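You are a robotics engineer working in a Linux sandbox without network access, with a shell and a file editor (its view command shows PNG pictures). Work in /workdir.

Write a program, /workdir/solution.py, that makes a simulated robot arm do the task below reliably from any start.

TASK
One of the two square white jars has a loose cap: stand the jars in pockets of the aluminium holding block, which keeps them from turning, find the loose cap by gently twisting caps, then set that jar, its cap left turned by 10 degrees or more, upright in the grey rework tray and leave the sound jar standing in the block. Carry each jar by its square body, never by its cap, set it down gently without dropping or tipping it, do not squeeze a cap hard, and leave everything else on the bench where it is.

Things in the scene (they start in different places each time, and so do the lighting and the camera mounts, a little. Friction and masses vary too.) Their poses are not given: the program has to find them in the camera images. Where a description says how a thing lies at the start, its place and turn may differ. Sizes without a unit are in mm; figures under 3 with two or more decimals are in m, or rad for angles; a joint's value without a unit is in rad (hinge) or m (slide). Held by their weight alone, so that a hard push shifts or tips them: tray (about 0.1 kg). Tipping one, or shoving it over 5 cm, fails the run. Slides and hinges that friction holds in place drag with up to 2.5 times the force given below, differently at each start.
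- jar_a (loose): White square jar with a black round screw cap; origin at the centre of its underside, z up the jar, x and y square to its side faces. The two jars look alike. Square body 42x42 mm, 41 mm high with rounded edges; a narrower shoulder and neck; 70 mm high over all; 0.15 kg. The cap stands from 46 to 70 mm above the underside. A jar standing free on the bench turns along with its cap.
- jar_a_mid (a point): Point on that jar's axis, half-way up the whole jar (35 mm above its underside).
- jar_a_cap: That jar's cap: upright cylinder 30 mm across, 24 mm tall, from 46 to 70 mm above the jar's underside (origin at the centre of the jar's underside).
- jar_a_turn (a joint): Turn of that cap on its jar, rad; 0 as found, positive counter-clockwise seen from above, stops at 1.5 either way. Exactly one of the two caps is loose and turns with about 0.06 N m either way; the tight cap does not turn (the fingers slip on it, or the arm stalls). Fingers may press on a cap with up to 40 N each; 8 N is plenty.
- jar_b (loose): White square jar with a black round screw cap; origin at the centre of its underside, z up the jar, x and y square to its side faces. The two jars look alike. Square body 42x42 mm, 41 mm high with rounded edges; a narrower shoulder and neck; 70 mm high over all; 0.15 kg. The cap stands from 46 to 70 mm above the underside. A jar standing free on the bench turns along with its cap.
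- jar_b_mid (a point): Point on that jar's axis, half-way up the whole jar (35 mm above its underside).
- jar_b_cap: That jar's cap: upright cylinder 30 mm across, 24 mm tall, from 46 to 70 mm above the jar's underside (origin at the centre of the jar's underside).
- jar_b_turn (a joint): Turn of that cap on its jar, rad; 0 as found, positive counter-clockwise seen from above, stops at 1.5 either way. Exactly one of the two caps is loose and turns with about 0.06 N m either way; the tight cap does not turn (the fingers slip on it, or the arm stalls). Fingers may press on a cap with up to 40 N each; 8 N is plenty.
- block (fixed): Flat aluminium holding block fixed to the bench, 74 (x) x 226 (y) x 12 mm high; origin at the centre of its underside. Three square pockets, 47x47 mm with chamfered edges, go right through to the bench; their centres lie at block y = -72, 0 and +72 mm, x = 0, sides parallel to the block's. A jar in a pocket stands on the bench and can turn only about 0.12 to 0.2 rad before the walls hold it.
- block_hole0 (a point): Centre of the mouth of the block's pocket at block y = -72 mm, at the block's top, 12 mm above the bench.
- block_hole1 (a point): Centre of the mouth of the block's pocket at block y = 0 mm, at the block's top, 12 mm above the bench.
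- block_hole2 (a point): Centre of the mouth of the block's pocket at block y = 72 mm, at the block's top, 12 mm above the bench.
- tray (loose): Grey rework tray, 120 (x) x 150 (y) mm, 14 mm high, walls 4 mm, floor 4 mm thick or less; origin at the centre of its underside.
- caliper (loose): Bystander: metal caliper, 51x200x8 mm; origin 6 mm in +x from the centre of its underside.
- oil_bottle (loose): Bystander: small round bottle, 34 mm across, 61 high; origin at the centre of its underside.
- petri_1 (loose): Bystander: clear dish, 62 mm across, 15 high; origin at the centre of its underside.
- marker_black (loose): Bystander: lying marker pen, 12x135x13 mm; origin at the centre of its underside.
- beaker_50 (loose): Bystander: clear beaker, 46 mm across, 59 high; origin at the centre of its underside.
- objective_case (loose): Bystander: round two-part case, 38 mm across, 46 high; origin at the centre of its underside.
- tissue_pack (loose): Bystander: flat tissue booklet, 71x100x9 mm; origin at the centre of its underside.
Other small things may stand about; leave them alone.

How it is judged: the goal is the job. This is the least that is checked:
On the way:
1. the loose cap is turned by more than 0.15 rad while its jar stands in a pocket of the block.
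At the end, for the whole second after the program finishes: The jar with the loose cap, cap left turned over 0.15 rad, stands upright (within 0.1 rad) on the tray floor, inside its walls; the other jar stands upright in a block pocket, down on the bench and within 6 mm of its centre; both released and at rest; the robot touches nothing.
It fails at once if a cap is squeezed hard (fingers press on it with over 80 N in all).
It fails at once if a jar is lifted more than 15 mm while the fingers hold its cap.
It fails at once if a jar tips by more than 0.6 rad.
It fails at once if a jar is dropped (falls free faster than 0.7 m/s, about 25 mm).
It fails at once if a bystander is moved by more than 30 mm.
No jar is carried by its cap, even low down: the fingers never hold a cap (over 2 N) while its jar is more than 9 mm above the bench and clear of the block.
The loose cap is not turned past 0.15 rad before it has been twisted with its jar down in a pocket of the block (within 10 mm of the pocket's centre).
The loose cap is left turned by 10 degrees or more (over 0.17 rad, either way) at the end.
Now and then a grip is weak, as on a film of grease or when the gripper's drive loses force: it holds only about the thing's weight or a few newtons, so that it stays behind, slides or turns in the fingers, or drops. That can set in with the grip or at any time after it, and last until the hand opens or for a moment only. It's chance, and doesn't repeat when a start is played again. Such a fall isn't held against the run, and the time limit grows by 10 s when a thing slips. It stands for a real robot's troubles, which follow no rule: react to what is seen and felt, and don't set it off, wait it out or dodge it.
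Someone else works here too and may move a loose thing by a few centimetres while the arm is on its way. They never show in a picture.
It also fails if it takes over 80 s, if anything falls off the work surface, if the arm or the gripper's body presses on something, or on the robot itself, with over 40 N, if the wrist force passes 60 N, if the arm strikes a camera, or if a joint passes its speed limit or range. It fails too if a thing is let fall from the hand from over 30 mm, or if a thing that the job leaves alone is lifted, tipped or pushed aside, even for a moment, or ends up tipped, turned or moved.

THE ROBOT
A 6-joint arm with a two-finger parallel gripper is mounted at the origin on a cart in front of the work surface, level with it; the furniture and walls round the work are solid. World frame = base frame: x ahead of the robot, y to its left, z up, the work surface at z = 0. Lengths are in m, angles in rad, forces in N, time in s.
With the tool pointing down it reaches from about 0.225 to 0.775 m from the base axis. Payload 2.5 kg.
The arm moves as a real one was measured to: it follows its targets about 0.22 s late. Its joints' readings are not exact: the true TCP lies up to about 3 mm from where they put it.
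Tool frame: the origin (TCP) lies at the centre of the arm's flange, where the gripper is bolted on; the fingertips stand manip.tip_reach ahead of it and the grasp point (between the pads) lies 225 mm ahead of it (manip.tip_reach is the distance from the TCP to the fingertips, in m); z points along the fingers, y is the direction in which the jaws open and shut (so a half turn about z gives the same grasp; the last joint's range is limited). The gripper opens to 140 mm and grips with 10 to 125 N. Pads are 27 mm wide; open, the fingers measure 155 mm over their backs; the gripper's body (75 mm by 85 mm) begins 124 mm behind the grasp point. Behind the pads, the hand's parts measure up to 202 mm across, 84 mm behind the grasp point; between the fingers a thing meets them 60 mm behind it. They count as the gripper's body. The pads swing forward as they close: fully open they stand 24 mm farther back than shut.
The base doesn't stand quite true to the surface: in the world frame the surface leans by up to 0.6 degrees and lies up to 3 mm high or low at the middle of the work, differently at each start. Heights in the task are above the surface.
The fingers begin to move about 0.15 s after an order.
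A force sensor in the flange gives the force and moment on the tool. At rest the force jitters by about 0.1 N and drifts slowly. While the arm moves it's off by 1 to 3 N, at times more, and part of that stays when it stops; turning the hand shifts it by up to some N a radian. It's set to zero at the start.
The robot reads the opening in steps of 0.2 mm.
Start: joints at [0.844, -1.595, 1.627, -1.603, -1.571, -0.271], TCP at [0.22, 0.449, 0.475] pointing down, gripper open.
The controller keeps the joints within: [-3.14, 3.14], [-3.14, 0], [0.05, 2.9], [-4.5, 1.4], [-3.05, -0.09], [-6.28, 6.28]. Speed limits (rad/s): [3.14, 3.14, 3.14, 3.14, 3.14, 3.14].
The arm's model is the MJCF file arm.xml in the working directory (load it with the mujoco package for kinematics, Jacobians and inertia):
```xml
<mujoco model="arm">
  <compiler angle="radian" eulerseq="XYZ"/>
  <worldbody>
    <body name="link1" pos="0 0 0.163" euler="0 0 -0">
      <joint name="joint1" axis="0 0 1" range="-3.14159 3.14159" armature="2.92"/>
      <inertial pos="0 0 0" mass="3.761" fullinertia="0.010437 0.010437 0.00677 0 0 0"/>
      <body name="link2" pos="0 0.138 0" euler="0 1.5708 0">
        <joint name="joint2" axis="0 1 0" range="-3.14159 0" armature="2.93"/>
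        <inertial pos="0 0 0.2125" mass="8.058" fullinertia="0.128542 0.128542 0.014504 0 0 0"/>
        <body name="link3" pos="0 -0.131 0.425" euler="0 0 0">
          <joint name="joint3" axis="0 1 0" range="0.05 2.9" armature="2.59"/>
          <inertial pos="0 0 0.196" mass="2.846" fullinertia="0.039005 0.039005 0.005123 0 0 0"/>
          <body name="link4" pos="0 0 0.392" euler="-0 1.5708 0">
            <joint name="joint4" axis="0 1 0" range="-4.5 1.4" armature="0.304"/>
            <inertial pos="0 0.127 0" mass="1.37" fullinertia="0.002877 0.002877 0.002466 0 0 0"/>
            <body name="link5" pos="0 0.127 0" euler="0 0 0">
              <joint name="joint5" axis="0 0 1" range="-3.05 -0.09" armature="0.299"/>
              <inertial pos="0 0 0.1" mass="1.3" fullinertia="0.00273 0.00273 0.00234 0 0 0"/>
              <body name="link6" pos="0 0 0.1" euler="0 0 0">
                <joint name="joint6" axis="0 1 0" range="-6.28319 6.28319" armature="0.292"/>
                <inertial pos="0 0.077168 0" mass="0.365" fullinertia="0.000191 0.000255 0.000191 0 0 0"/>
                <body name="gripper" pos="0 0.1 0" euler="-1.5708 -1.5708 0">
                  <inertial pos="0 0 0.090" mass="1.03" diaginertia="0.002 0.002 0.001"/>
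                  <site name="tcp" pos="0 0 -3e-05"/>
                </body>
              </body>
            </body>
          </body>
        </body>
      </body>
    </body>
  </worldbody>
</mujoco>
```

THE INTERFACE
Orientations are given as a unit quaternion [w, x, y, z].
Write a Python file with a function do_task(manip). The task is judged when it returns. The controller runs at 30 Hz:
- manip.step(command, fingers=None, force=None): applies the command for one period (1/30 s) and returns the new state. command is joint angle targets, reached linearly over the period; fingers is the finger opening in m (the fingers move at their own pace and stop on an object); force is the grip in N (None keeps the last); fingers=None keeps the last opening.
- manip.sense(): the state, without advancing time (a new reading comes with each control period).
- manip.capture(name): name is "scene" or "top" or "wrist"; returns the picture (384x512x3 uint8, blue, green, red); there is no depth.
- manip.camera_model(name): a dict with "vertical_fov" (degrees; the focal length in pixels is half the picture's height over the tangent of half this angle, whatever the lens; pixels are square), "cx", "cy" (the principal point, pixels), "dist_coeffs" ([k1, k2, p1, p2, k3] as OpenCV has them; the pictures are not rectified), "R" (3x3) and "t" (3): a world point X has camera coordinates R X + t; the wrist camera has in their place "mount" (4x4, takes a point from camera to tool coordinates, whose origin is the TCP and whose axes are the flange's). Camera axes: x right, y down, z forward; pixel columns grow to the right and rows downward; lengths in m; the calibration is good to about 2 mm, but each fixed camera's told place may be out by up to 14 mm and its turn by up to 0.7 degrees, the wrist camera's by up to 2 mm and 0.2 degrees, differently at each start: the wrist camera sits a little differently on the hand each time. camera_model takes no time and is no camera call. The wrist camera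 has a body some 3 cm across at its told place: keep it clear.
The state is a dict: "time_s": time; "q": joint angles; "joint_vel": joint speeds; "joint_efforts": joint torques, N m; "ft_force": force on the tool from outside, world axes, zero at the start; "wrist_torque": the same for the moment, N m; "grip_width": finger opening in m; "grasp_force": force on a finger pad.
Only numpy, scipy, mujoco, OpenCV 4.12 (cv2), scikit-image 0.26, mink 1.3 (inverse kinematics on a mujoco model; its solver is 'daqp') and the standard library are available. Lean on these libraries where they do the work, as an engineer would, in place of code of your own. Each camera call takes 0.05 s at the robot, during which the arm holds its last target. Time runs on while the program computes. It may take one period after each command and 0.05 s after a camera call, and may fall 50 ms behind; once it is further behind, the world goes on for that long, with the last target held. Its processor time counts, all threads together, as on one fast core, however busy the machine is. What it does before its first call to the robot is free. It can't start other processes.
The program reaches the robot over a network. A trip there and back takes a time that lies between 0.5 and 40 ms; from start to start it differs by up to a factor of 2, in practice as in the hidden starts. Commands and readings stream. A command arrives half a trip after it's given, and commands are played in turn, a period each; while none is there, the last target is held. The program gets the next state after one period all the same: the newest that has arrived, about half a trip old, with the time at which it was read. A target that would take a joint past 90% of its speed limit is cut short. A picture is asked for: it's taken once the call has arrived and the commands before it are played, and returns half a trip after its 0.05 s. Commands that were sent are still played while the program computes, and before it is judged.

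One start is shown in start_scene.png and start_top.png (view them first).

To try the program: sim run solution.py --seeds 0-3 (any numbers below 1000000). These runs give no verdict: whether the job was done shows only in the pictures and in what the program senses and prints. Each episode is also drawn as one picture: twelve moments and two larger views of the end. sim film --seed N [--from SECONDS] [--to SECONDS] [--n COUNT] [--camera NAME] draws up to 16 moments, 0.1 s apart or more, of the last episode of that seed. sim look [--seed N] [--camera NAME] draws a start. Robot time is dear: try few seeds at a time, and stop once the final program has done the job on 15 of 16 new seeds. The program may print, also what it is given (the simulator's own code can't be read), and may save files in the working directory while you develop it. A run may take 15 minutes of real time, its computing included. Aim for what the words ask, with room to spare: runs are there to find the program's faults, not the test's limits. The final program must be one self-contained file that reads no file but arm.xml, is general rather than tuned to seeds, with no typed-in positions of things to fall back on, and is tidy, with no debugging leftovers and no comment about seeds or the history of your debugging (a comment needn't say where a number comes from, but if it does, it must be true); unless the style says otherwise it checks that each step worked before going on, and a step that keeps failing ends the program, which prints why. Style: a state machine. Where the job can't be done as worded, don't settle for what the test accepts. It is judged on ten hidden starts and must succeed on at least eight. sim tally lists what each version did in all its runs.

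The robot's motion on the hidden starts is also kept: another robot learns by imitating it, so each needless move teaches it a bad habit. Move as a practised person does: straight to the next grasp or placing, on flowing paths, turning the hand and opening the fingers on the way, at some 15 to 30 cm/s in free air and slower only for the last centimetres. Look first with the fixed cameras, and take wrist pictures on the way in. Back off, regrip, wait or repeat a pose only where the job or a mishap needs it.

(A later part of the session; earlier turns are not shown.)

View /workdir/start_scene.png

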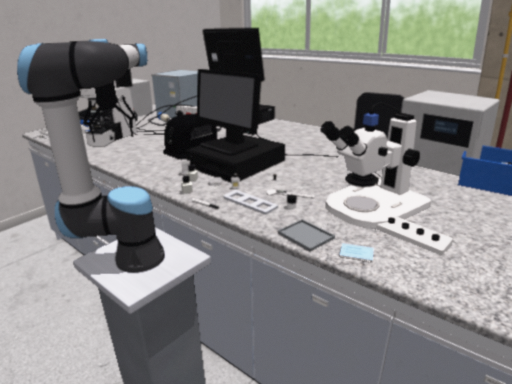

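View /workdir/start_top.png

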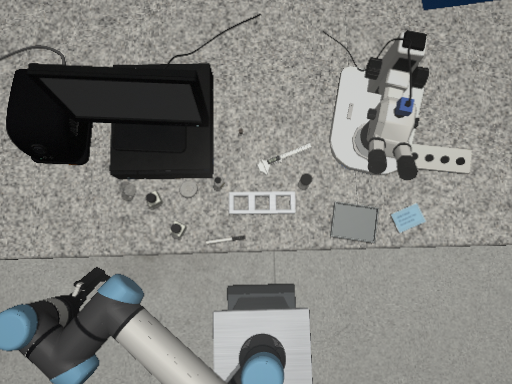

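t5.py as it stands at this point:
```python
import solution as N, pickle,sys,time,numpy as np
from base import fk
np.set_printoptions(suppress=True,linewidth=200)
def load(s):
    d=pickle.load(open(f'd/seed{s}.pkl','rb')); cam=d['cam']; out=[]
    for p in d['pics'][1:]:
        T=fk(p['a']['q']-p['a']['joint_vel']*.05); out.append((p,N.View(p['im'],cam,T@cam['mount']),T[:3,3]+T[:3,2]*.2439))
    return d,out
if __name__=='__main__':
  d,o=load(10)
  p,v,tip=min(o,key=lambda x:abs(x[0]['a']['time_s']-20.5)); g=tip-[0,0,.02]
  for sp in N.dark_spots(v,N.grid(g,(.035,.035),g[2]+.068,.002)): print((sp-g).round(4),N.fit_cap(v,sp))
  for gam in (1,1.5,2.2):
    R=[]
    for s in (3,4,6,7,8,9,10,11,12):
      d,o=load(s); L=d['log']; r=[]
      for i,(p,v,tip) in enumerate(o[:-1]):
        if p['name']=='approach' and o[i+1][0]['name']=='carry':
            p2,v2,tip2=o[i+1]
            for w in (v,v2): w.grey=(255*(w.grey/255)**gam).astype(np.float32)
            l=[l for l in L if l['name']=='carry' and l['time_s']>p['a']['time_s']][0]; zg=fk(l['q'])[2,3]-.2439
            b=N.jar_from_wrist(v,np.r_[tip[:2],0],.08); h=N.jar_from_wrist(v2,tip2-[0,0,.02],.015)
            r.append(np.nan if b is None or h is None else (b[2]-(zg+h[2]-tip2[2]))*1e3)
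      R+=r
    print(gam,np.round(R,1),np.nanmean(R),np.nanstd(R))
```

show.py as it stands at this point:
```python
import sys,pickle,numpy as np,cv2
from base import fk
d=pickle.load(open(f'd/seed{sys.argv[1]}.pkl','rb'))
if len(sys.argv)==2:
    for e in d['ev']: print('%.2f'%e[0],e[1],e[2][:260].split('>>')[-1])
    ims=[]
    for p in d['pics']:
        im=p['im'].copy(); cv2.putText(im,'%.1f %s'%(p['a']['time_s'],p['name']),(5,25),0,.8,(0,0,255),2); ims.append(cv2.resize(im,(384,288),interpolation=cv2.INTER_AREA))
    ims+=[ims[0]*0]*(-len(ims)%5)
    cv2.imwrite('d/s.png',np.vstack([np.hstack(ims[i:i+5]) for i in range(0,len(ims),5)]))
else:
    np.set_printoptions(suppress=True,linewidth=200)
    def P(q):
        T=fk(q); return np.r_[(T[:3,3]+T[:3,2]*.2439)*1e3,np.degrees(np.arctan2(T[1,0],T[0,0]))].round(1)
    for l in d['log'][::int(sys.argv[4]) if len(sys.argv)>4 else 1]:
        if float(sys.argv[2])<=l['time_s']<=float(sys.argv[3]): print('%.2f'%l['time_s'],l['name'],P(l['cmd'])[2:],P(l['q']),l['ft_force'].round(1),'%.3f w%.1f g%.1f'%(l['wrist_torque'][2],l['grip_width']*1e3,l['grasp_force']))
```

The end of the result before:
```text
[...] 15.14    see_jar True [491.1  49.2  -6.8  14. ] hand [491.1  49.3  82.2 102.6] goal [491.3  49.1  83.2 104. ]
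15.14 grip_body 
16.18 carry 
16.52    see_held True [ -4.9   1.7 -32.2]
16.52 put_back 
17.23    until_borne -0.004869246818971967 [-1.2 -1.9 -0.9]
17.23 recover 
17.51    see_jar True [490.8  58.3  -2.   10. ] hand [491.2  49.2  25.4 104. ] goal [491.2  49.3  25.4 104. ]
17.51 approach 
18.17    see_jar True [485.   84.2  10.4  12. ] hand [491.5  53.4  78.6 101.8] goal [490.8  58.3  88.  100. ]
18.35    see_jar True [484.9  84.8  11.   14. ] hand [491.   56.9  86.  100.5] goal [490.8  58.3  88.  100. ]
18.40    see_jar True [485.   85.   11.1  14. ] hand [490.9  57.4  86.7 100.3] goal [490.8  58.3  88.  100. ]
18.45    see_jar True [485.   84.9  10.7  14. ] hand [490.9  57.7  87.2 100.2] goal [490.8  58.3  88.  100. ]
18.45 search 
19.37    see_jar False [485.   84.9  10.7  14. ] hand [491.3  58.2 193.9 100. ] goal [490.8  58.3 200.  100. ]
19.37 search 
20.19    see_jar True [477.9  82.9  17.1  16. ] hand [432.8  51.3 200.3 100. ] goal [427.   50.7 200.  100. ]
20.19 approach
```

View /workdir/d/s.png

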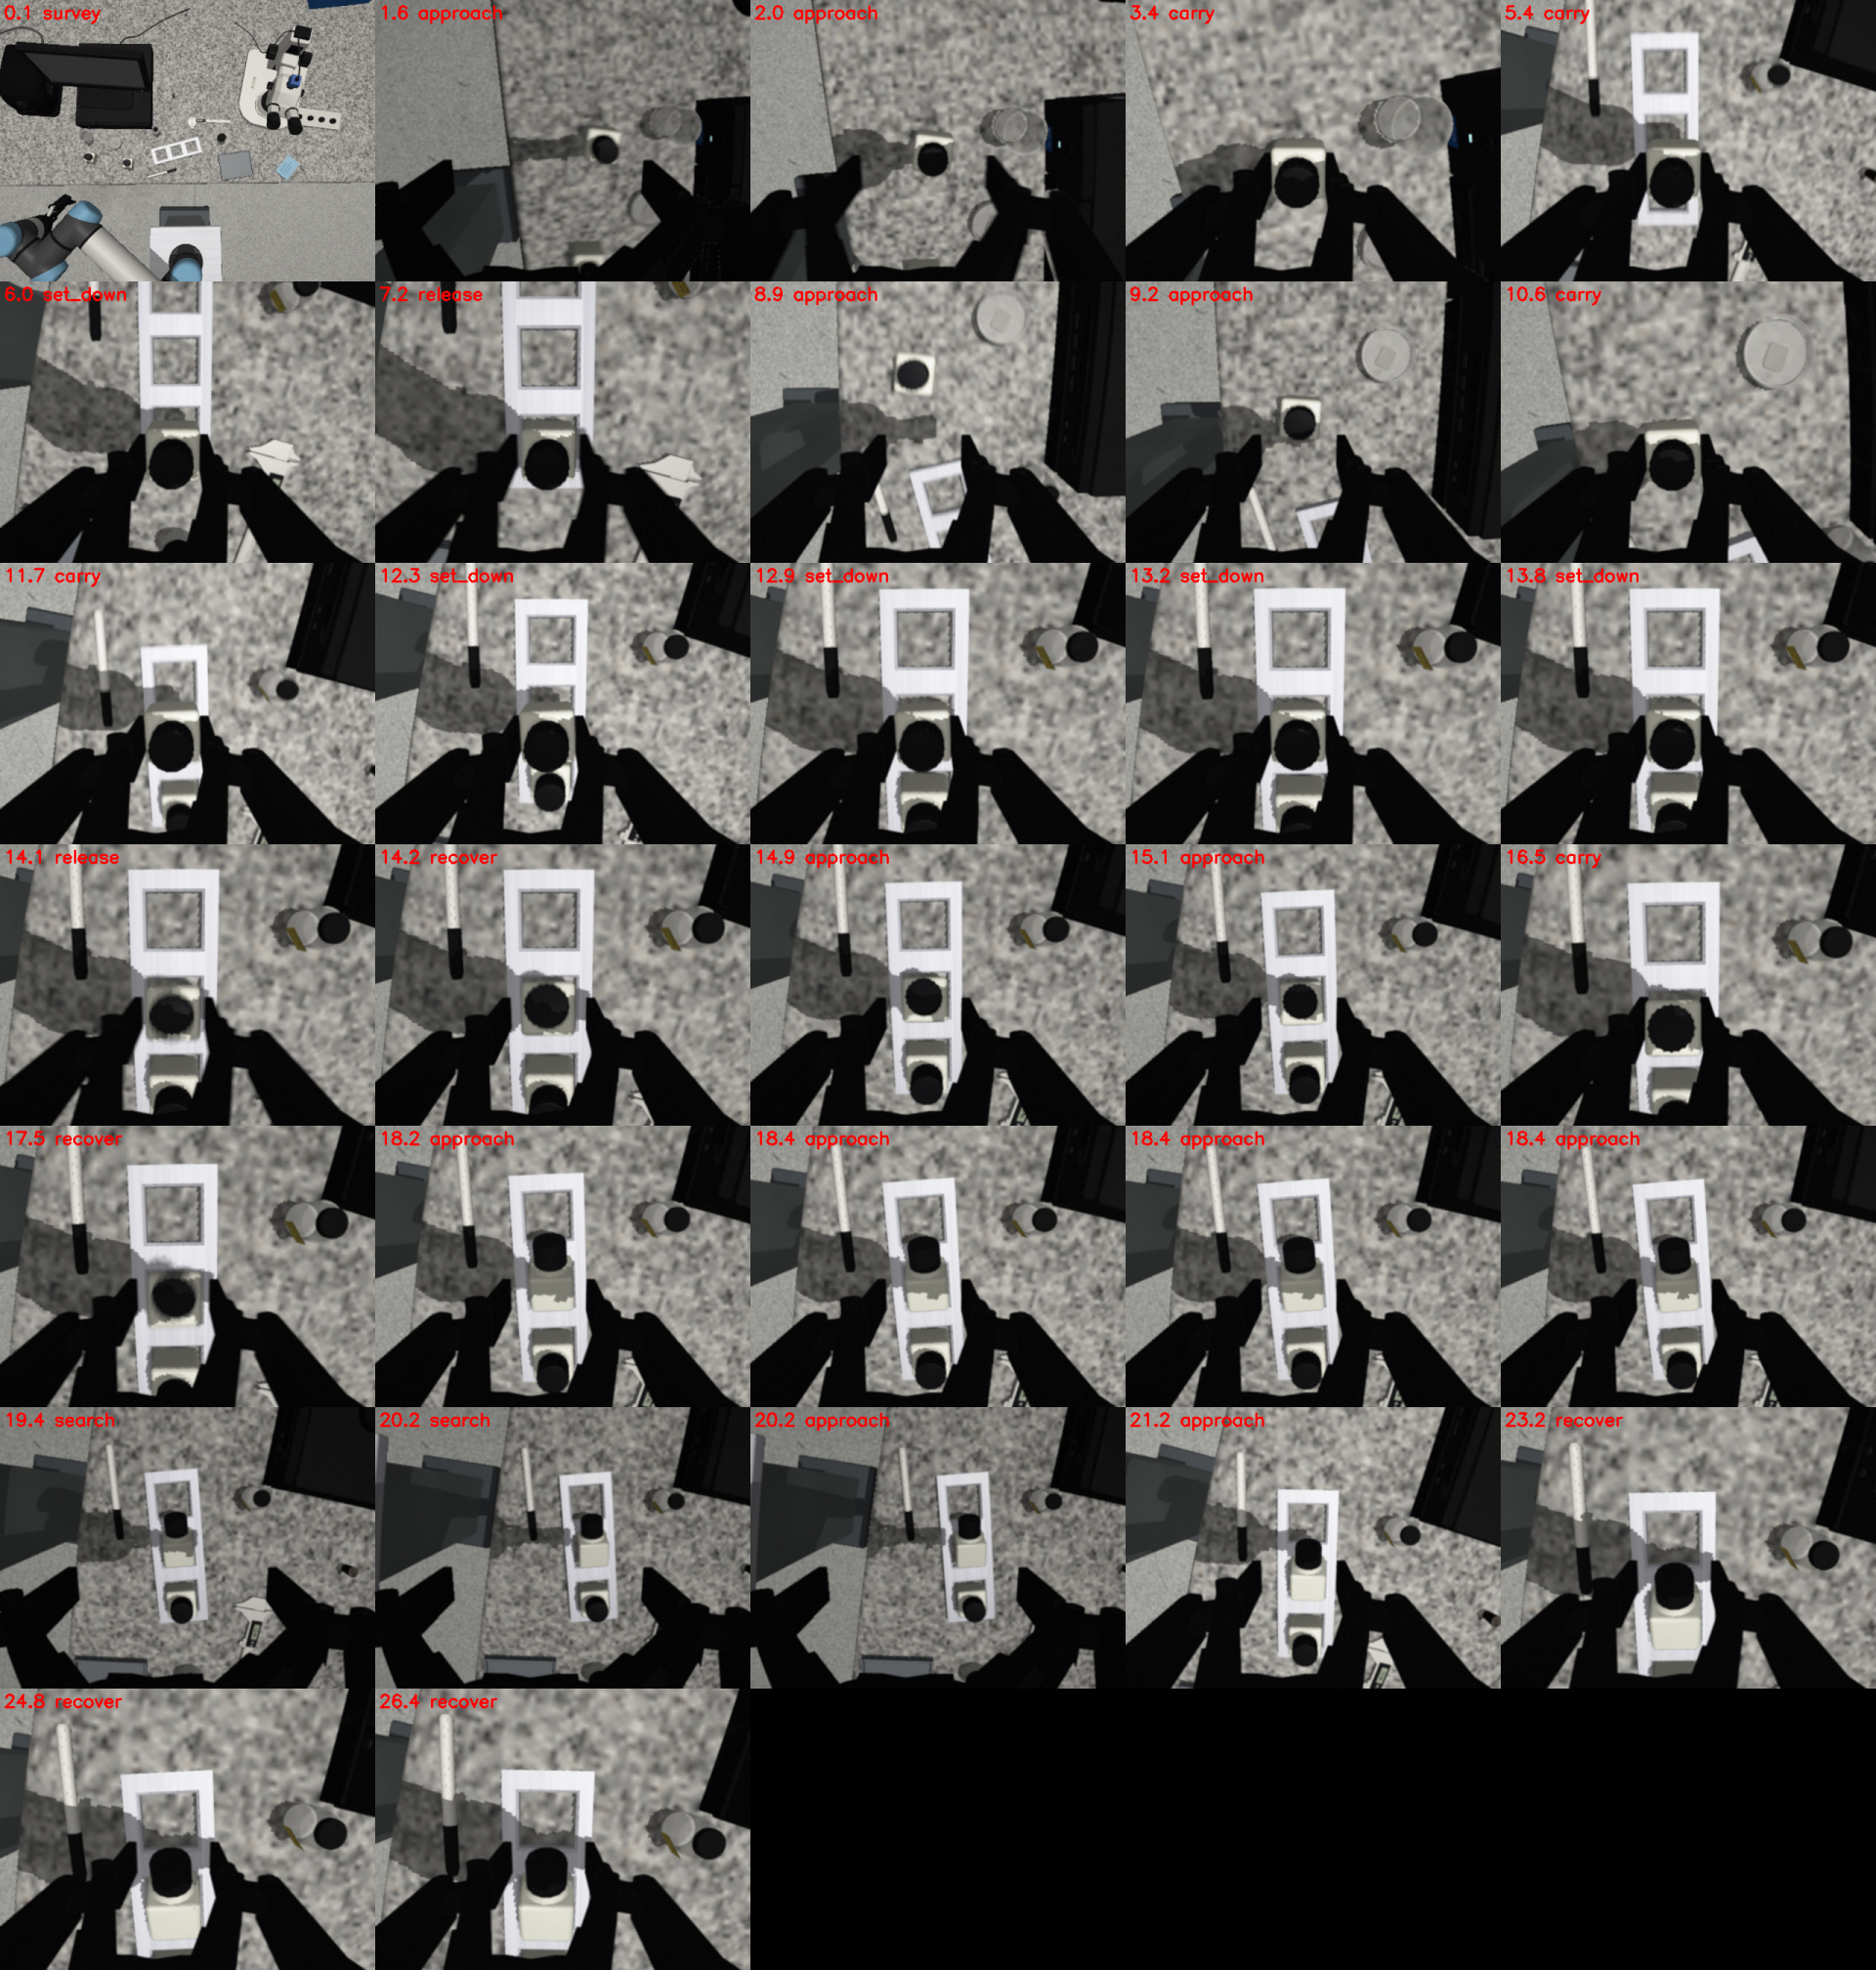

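```bash
cd /workdir; cat > ov.py <<'E'
from t5 import *
import cv2,re
num=lambda t,k=0:np.array([float(x) for x in re.findall(r'\[([^]]*)\]',t)[k].split()])
ims=[]
for a in sys.argv[1:]:
    s,t=a.split(':'); t=float(t); d,o=load(s); p,v,tip=min(o,key=lambda x:abs(x[0]['a']['time_s']-t)); T=fk(p['a']['q']); yaw=np.arctan2(T[1,0],T[0,0])
    B=num([e for e in d['ev'] if 'see_dest' in e[1] and e[0]<=t+.1][-1][2])/[1e3,1e3,1e3,57.3]
    w=N.View(p['im'],d['cam'],T@d['cam']['mount']); w.hide_hand(np.r_[tip,yaw]); B2=N.fit_block(w,B); v=N.View(p['im'],d['cam'],T@d['cam']['mount'])
    b=N.jar_from_wrist(v,tip-[0,0,.02],.02); print(a,B*1e3,B2*1e3,b)
    k=4; im=cv2.resize((255*(p['im'][90:310,175:305]/255.)**.6).astype(np.uint8),None,fx=k,fy=k,interpolation=cv2.INTER_CUBIC)
    def dots(P,c):
        for u,w_ in zip(*v.project(P)): cv2.circle(im,(int((u-175+.5)*k),int((w_-90+.5)*k)),1,c,-1)
    dots(N.place(B2,N.BLOCK_OUTLINE[0]),(0,0,255))
    if b is not None:
        for z,c in((.002,(255,0,0)),(.039,(0,255,0))):
            dots(N.place(np.r_[b,yaw],[[.021,y,z] for y in np.linspace(-.018,.018,15)]),c)
        for z in (.048,.068): dots(b+[[.015*np.cos(x),.015*np.sin(x),z] for x in np.arange(0,6.3,.2)],(0,255,255))
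    ims.append(im)
cv2.imwrite('d/s.png',np.hstack(ims))
E
python ov.py 2001:7.2 2001:12.95 117:10.45; python show.py 2001 12.7 13.0; python show.py 2001 13.5 14.1;  python show.py 2001 6.4 7.1 2
```

View /workdir/d/s.png

View /workdir/pics/part_2_2000.png

```text
2001:7.2 [493.9         39.1          7.1        256.54450262] [493.87966234  39.34405742   8.37222953 256.76497904] [ 0.51239079 -0.03079664 -0.00170163]
2001:12.95 [493.7         39.4          5.4        254.79930192] [494.04192206  39.76884176   5.58988601 255.91367406] [0.49400892 0.03947737 0.0061288 ]
117:10.45 [462.2         28.8         12.8         17.45200698] [463.82792008  28.52280698  11.8341302   18.48298229] [ 0.46511067 -0.04354812 -0.00076689]
12.70 set_down [ 27.  104.6] [494.   38.7  39.  104.8] [-0.7 -1.7 -1.5] -0.055 w42.1 g15.5
12.73 set_down [ 25.3 104.6] [494.   38.8  37.1 104.8] [-0.6 -2.1 -1.1] -0.057 w42.1 g15.5
12.77 set_down [ 23.7 104.6] [494.   38.8  35.1 104.7] [-1.3 -1.8 -1.4] -0.052 w42.1 g15.5
12.80 set_down [ 22.4 104.6] [493.9  38.9  33.3 104.7] [-0.9 -1.7 -1.1] -0.062 w42.1 g15.5
12.83 set_down [ 21.2 104.6] [493.9  38.9  31.5 104.7] [-0.8 -2.6 -0.6] -0.061 w42.1 g15.5
12.87 set_down [ 20.3 104.6] [493.9  39.   29.8 104.7] [-0.6 -2.5 -0.8] -0.057 w42.1 g15.5
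12.90 set_down [ 19.8 104.6] [493.9  39.   28.1 104.7] [-1.5 -0.9  4.9] -0.069 w42.1 g15.8
12.98 set_down [ 28.4 104.7] [493.9  39.2  24.6 104.6] [-1.4 -1.2 -0.9] -0.066 w41.3 g17.1
13.50 set_down [ 31.3 104.7] [494.   38.8  35.9 104.7] [-1.  -2.2 -1.8] -0.056 w41.3 g17.1
13.53 set_down [ 29.6 104.7] [494.   38.8  35.6 104.7] [-0.9 -1.8 -1.5] -0.054 w41.3 g17.1
13.57 set_down [ 28.  104.7] [494.   38.8  35.1 104.7] [-0.9 -2.5 -1.2] -0.049 w41.3 g17.1
13.60 set_down [ 26.4 104.7] [493.9  38.7  34.3 104.7] [-1.  -2.3 -1.3] -0.054 w41.3 g17.1
13.63 set_down [ 24.9 104.7] [493.9  38.7  33.3 104.7] [-1.3 -2.1 -1.1] -0.058 w41.3 g17.1
13.67 set_down [ 23.7 104.7] [493.9  38.7  32.1 104.7] [-1.1 -1.8 -0.8] -0.042 w41.3 g17.1
13.70 set_down [ 22.6 104.7] [493.9  38.7  30.9 104.7] [-1.1 -2.2 -1. ] -0.054 w41.3 g17.1
13.73 set_down [ 21.7 104.7] [493.9  38.7  29.5 104.7] [-1.4 -2.3 -0.8] -0.049 w41.3 g17.1
13.77 set_down [ 21.2 104.7] [493.9  38.7  28.2 104.7] [-1.7 -2.3 -0.5] -0.052 w41.3 g17.1
13.80 set_down [ 21.  104.7] [494.1  38.7  27.2 104.7] [-3.8  1.2 12.8] -0.063 w41.3 g16.2
13.88 release [ 27.2 104.7] [494.6  39.   25.2 104.7] [-4.4  3.9 19.5] -0.089 w41.3 g16.2
13.92 release [ 27.2 104.7] [494.7  39.1  24.6 104.7] [-4.8  4.8 20.3] -0.089 w41.3 g16.5
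13.95 release [ 27.2 104.7] [494.7  39.2  24.5 104.7] [-3.7  3.4 16.6] -0.066 w41.3 g16.2
13.98 release [ 27.2 104.7] [494.7  39.2  24.7 104.7] [-0.3  0.3  5. ] -0.028 w41.3 g15.4
14.02 release [ 27.2 104.7] [494.4  38.9  24.9 104.7] [-1.2 -2.  -0.3] -0.053 w43.6 g0.0
14.05 release [ 27.2 104.7] [494.1  38.8  25.1 104.7] [-1.1 -2.   0.1] -0.055 w51.3 g0.0
6.45 set_down [ 24.9 104.7] [512.1 -30.6  35.6 104.8] [-1.  -2.5 -1.4] -0.059 w41.2 g16.2
6.52 set_down [ 22.4 104.7] [512.1 -30.5  32.1 104.7] [-0.8 -2.2  0.4] -0.053 w41.2 g16.4
6.58 set_down [ 21.  104.7] [512.  -30.5  28.9 104.7] [-0.9 -1.9 -1.4] -0.058 w41.2 g16.2
6.65 set_down [ 20.6 104.7] [512.1 -30.5  26.1 104.7] [-0.5 -1.3 -1. ] -0.044 w41.2 g16.2
6.72 set_down [ 20.2 104.7] [512.  -30.4  23.9 104.7] [-0.5 -1.9 -1.6] -0.052 w41.2 g16.2
6.78 set_down [ 19.7 104.7] [512.  -30.4  22.4 104.7] [-0.9 -2.3 -1.7] -0.053 w41.2 g16.2
6.85 set_down [ 19.3 104.7] [512.  -30.4  21.3 104.7] [-0.7 -1.8 -1.2] -0.050 w41.2 g16.2
6.92 set_down [ 18.8 104.7] [512.  -30.4  20.6 104.7] [-1.3 -2.9  3. ] -0.019 w41.2 g16.6
6.98 release [ 20.4 104.7] [512.2 -30.5  20.3 104.7] [-7.4 -0.2 17.2] -0.108 w41.2 g17.8
7.05 release [ 20.4 104.7] [512.4 -30.6  20.3 104.8] [-6.4 -0.3 15.9] -0.078 w41.2 g17.7
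```

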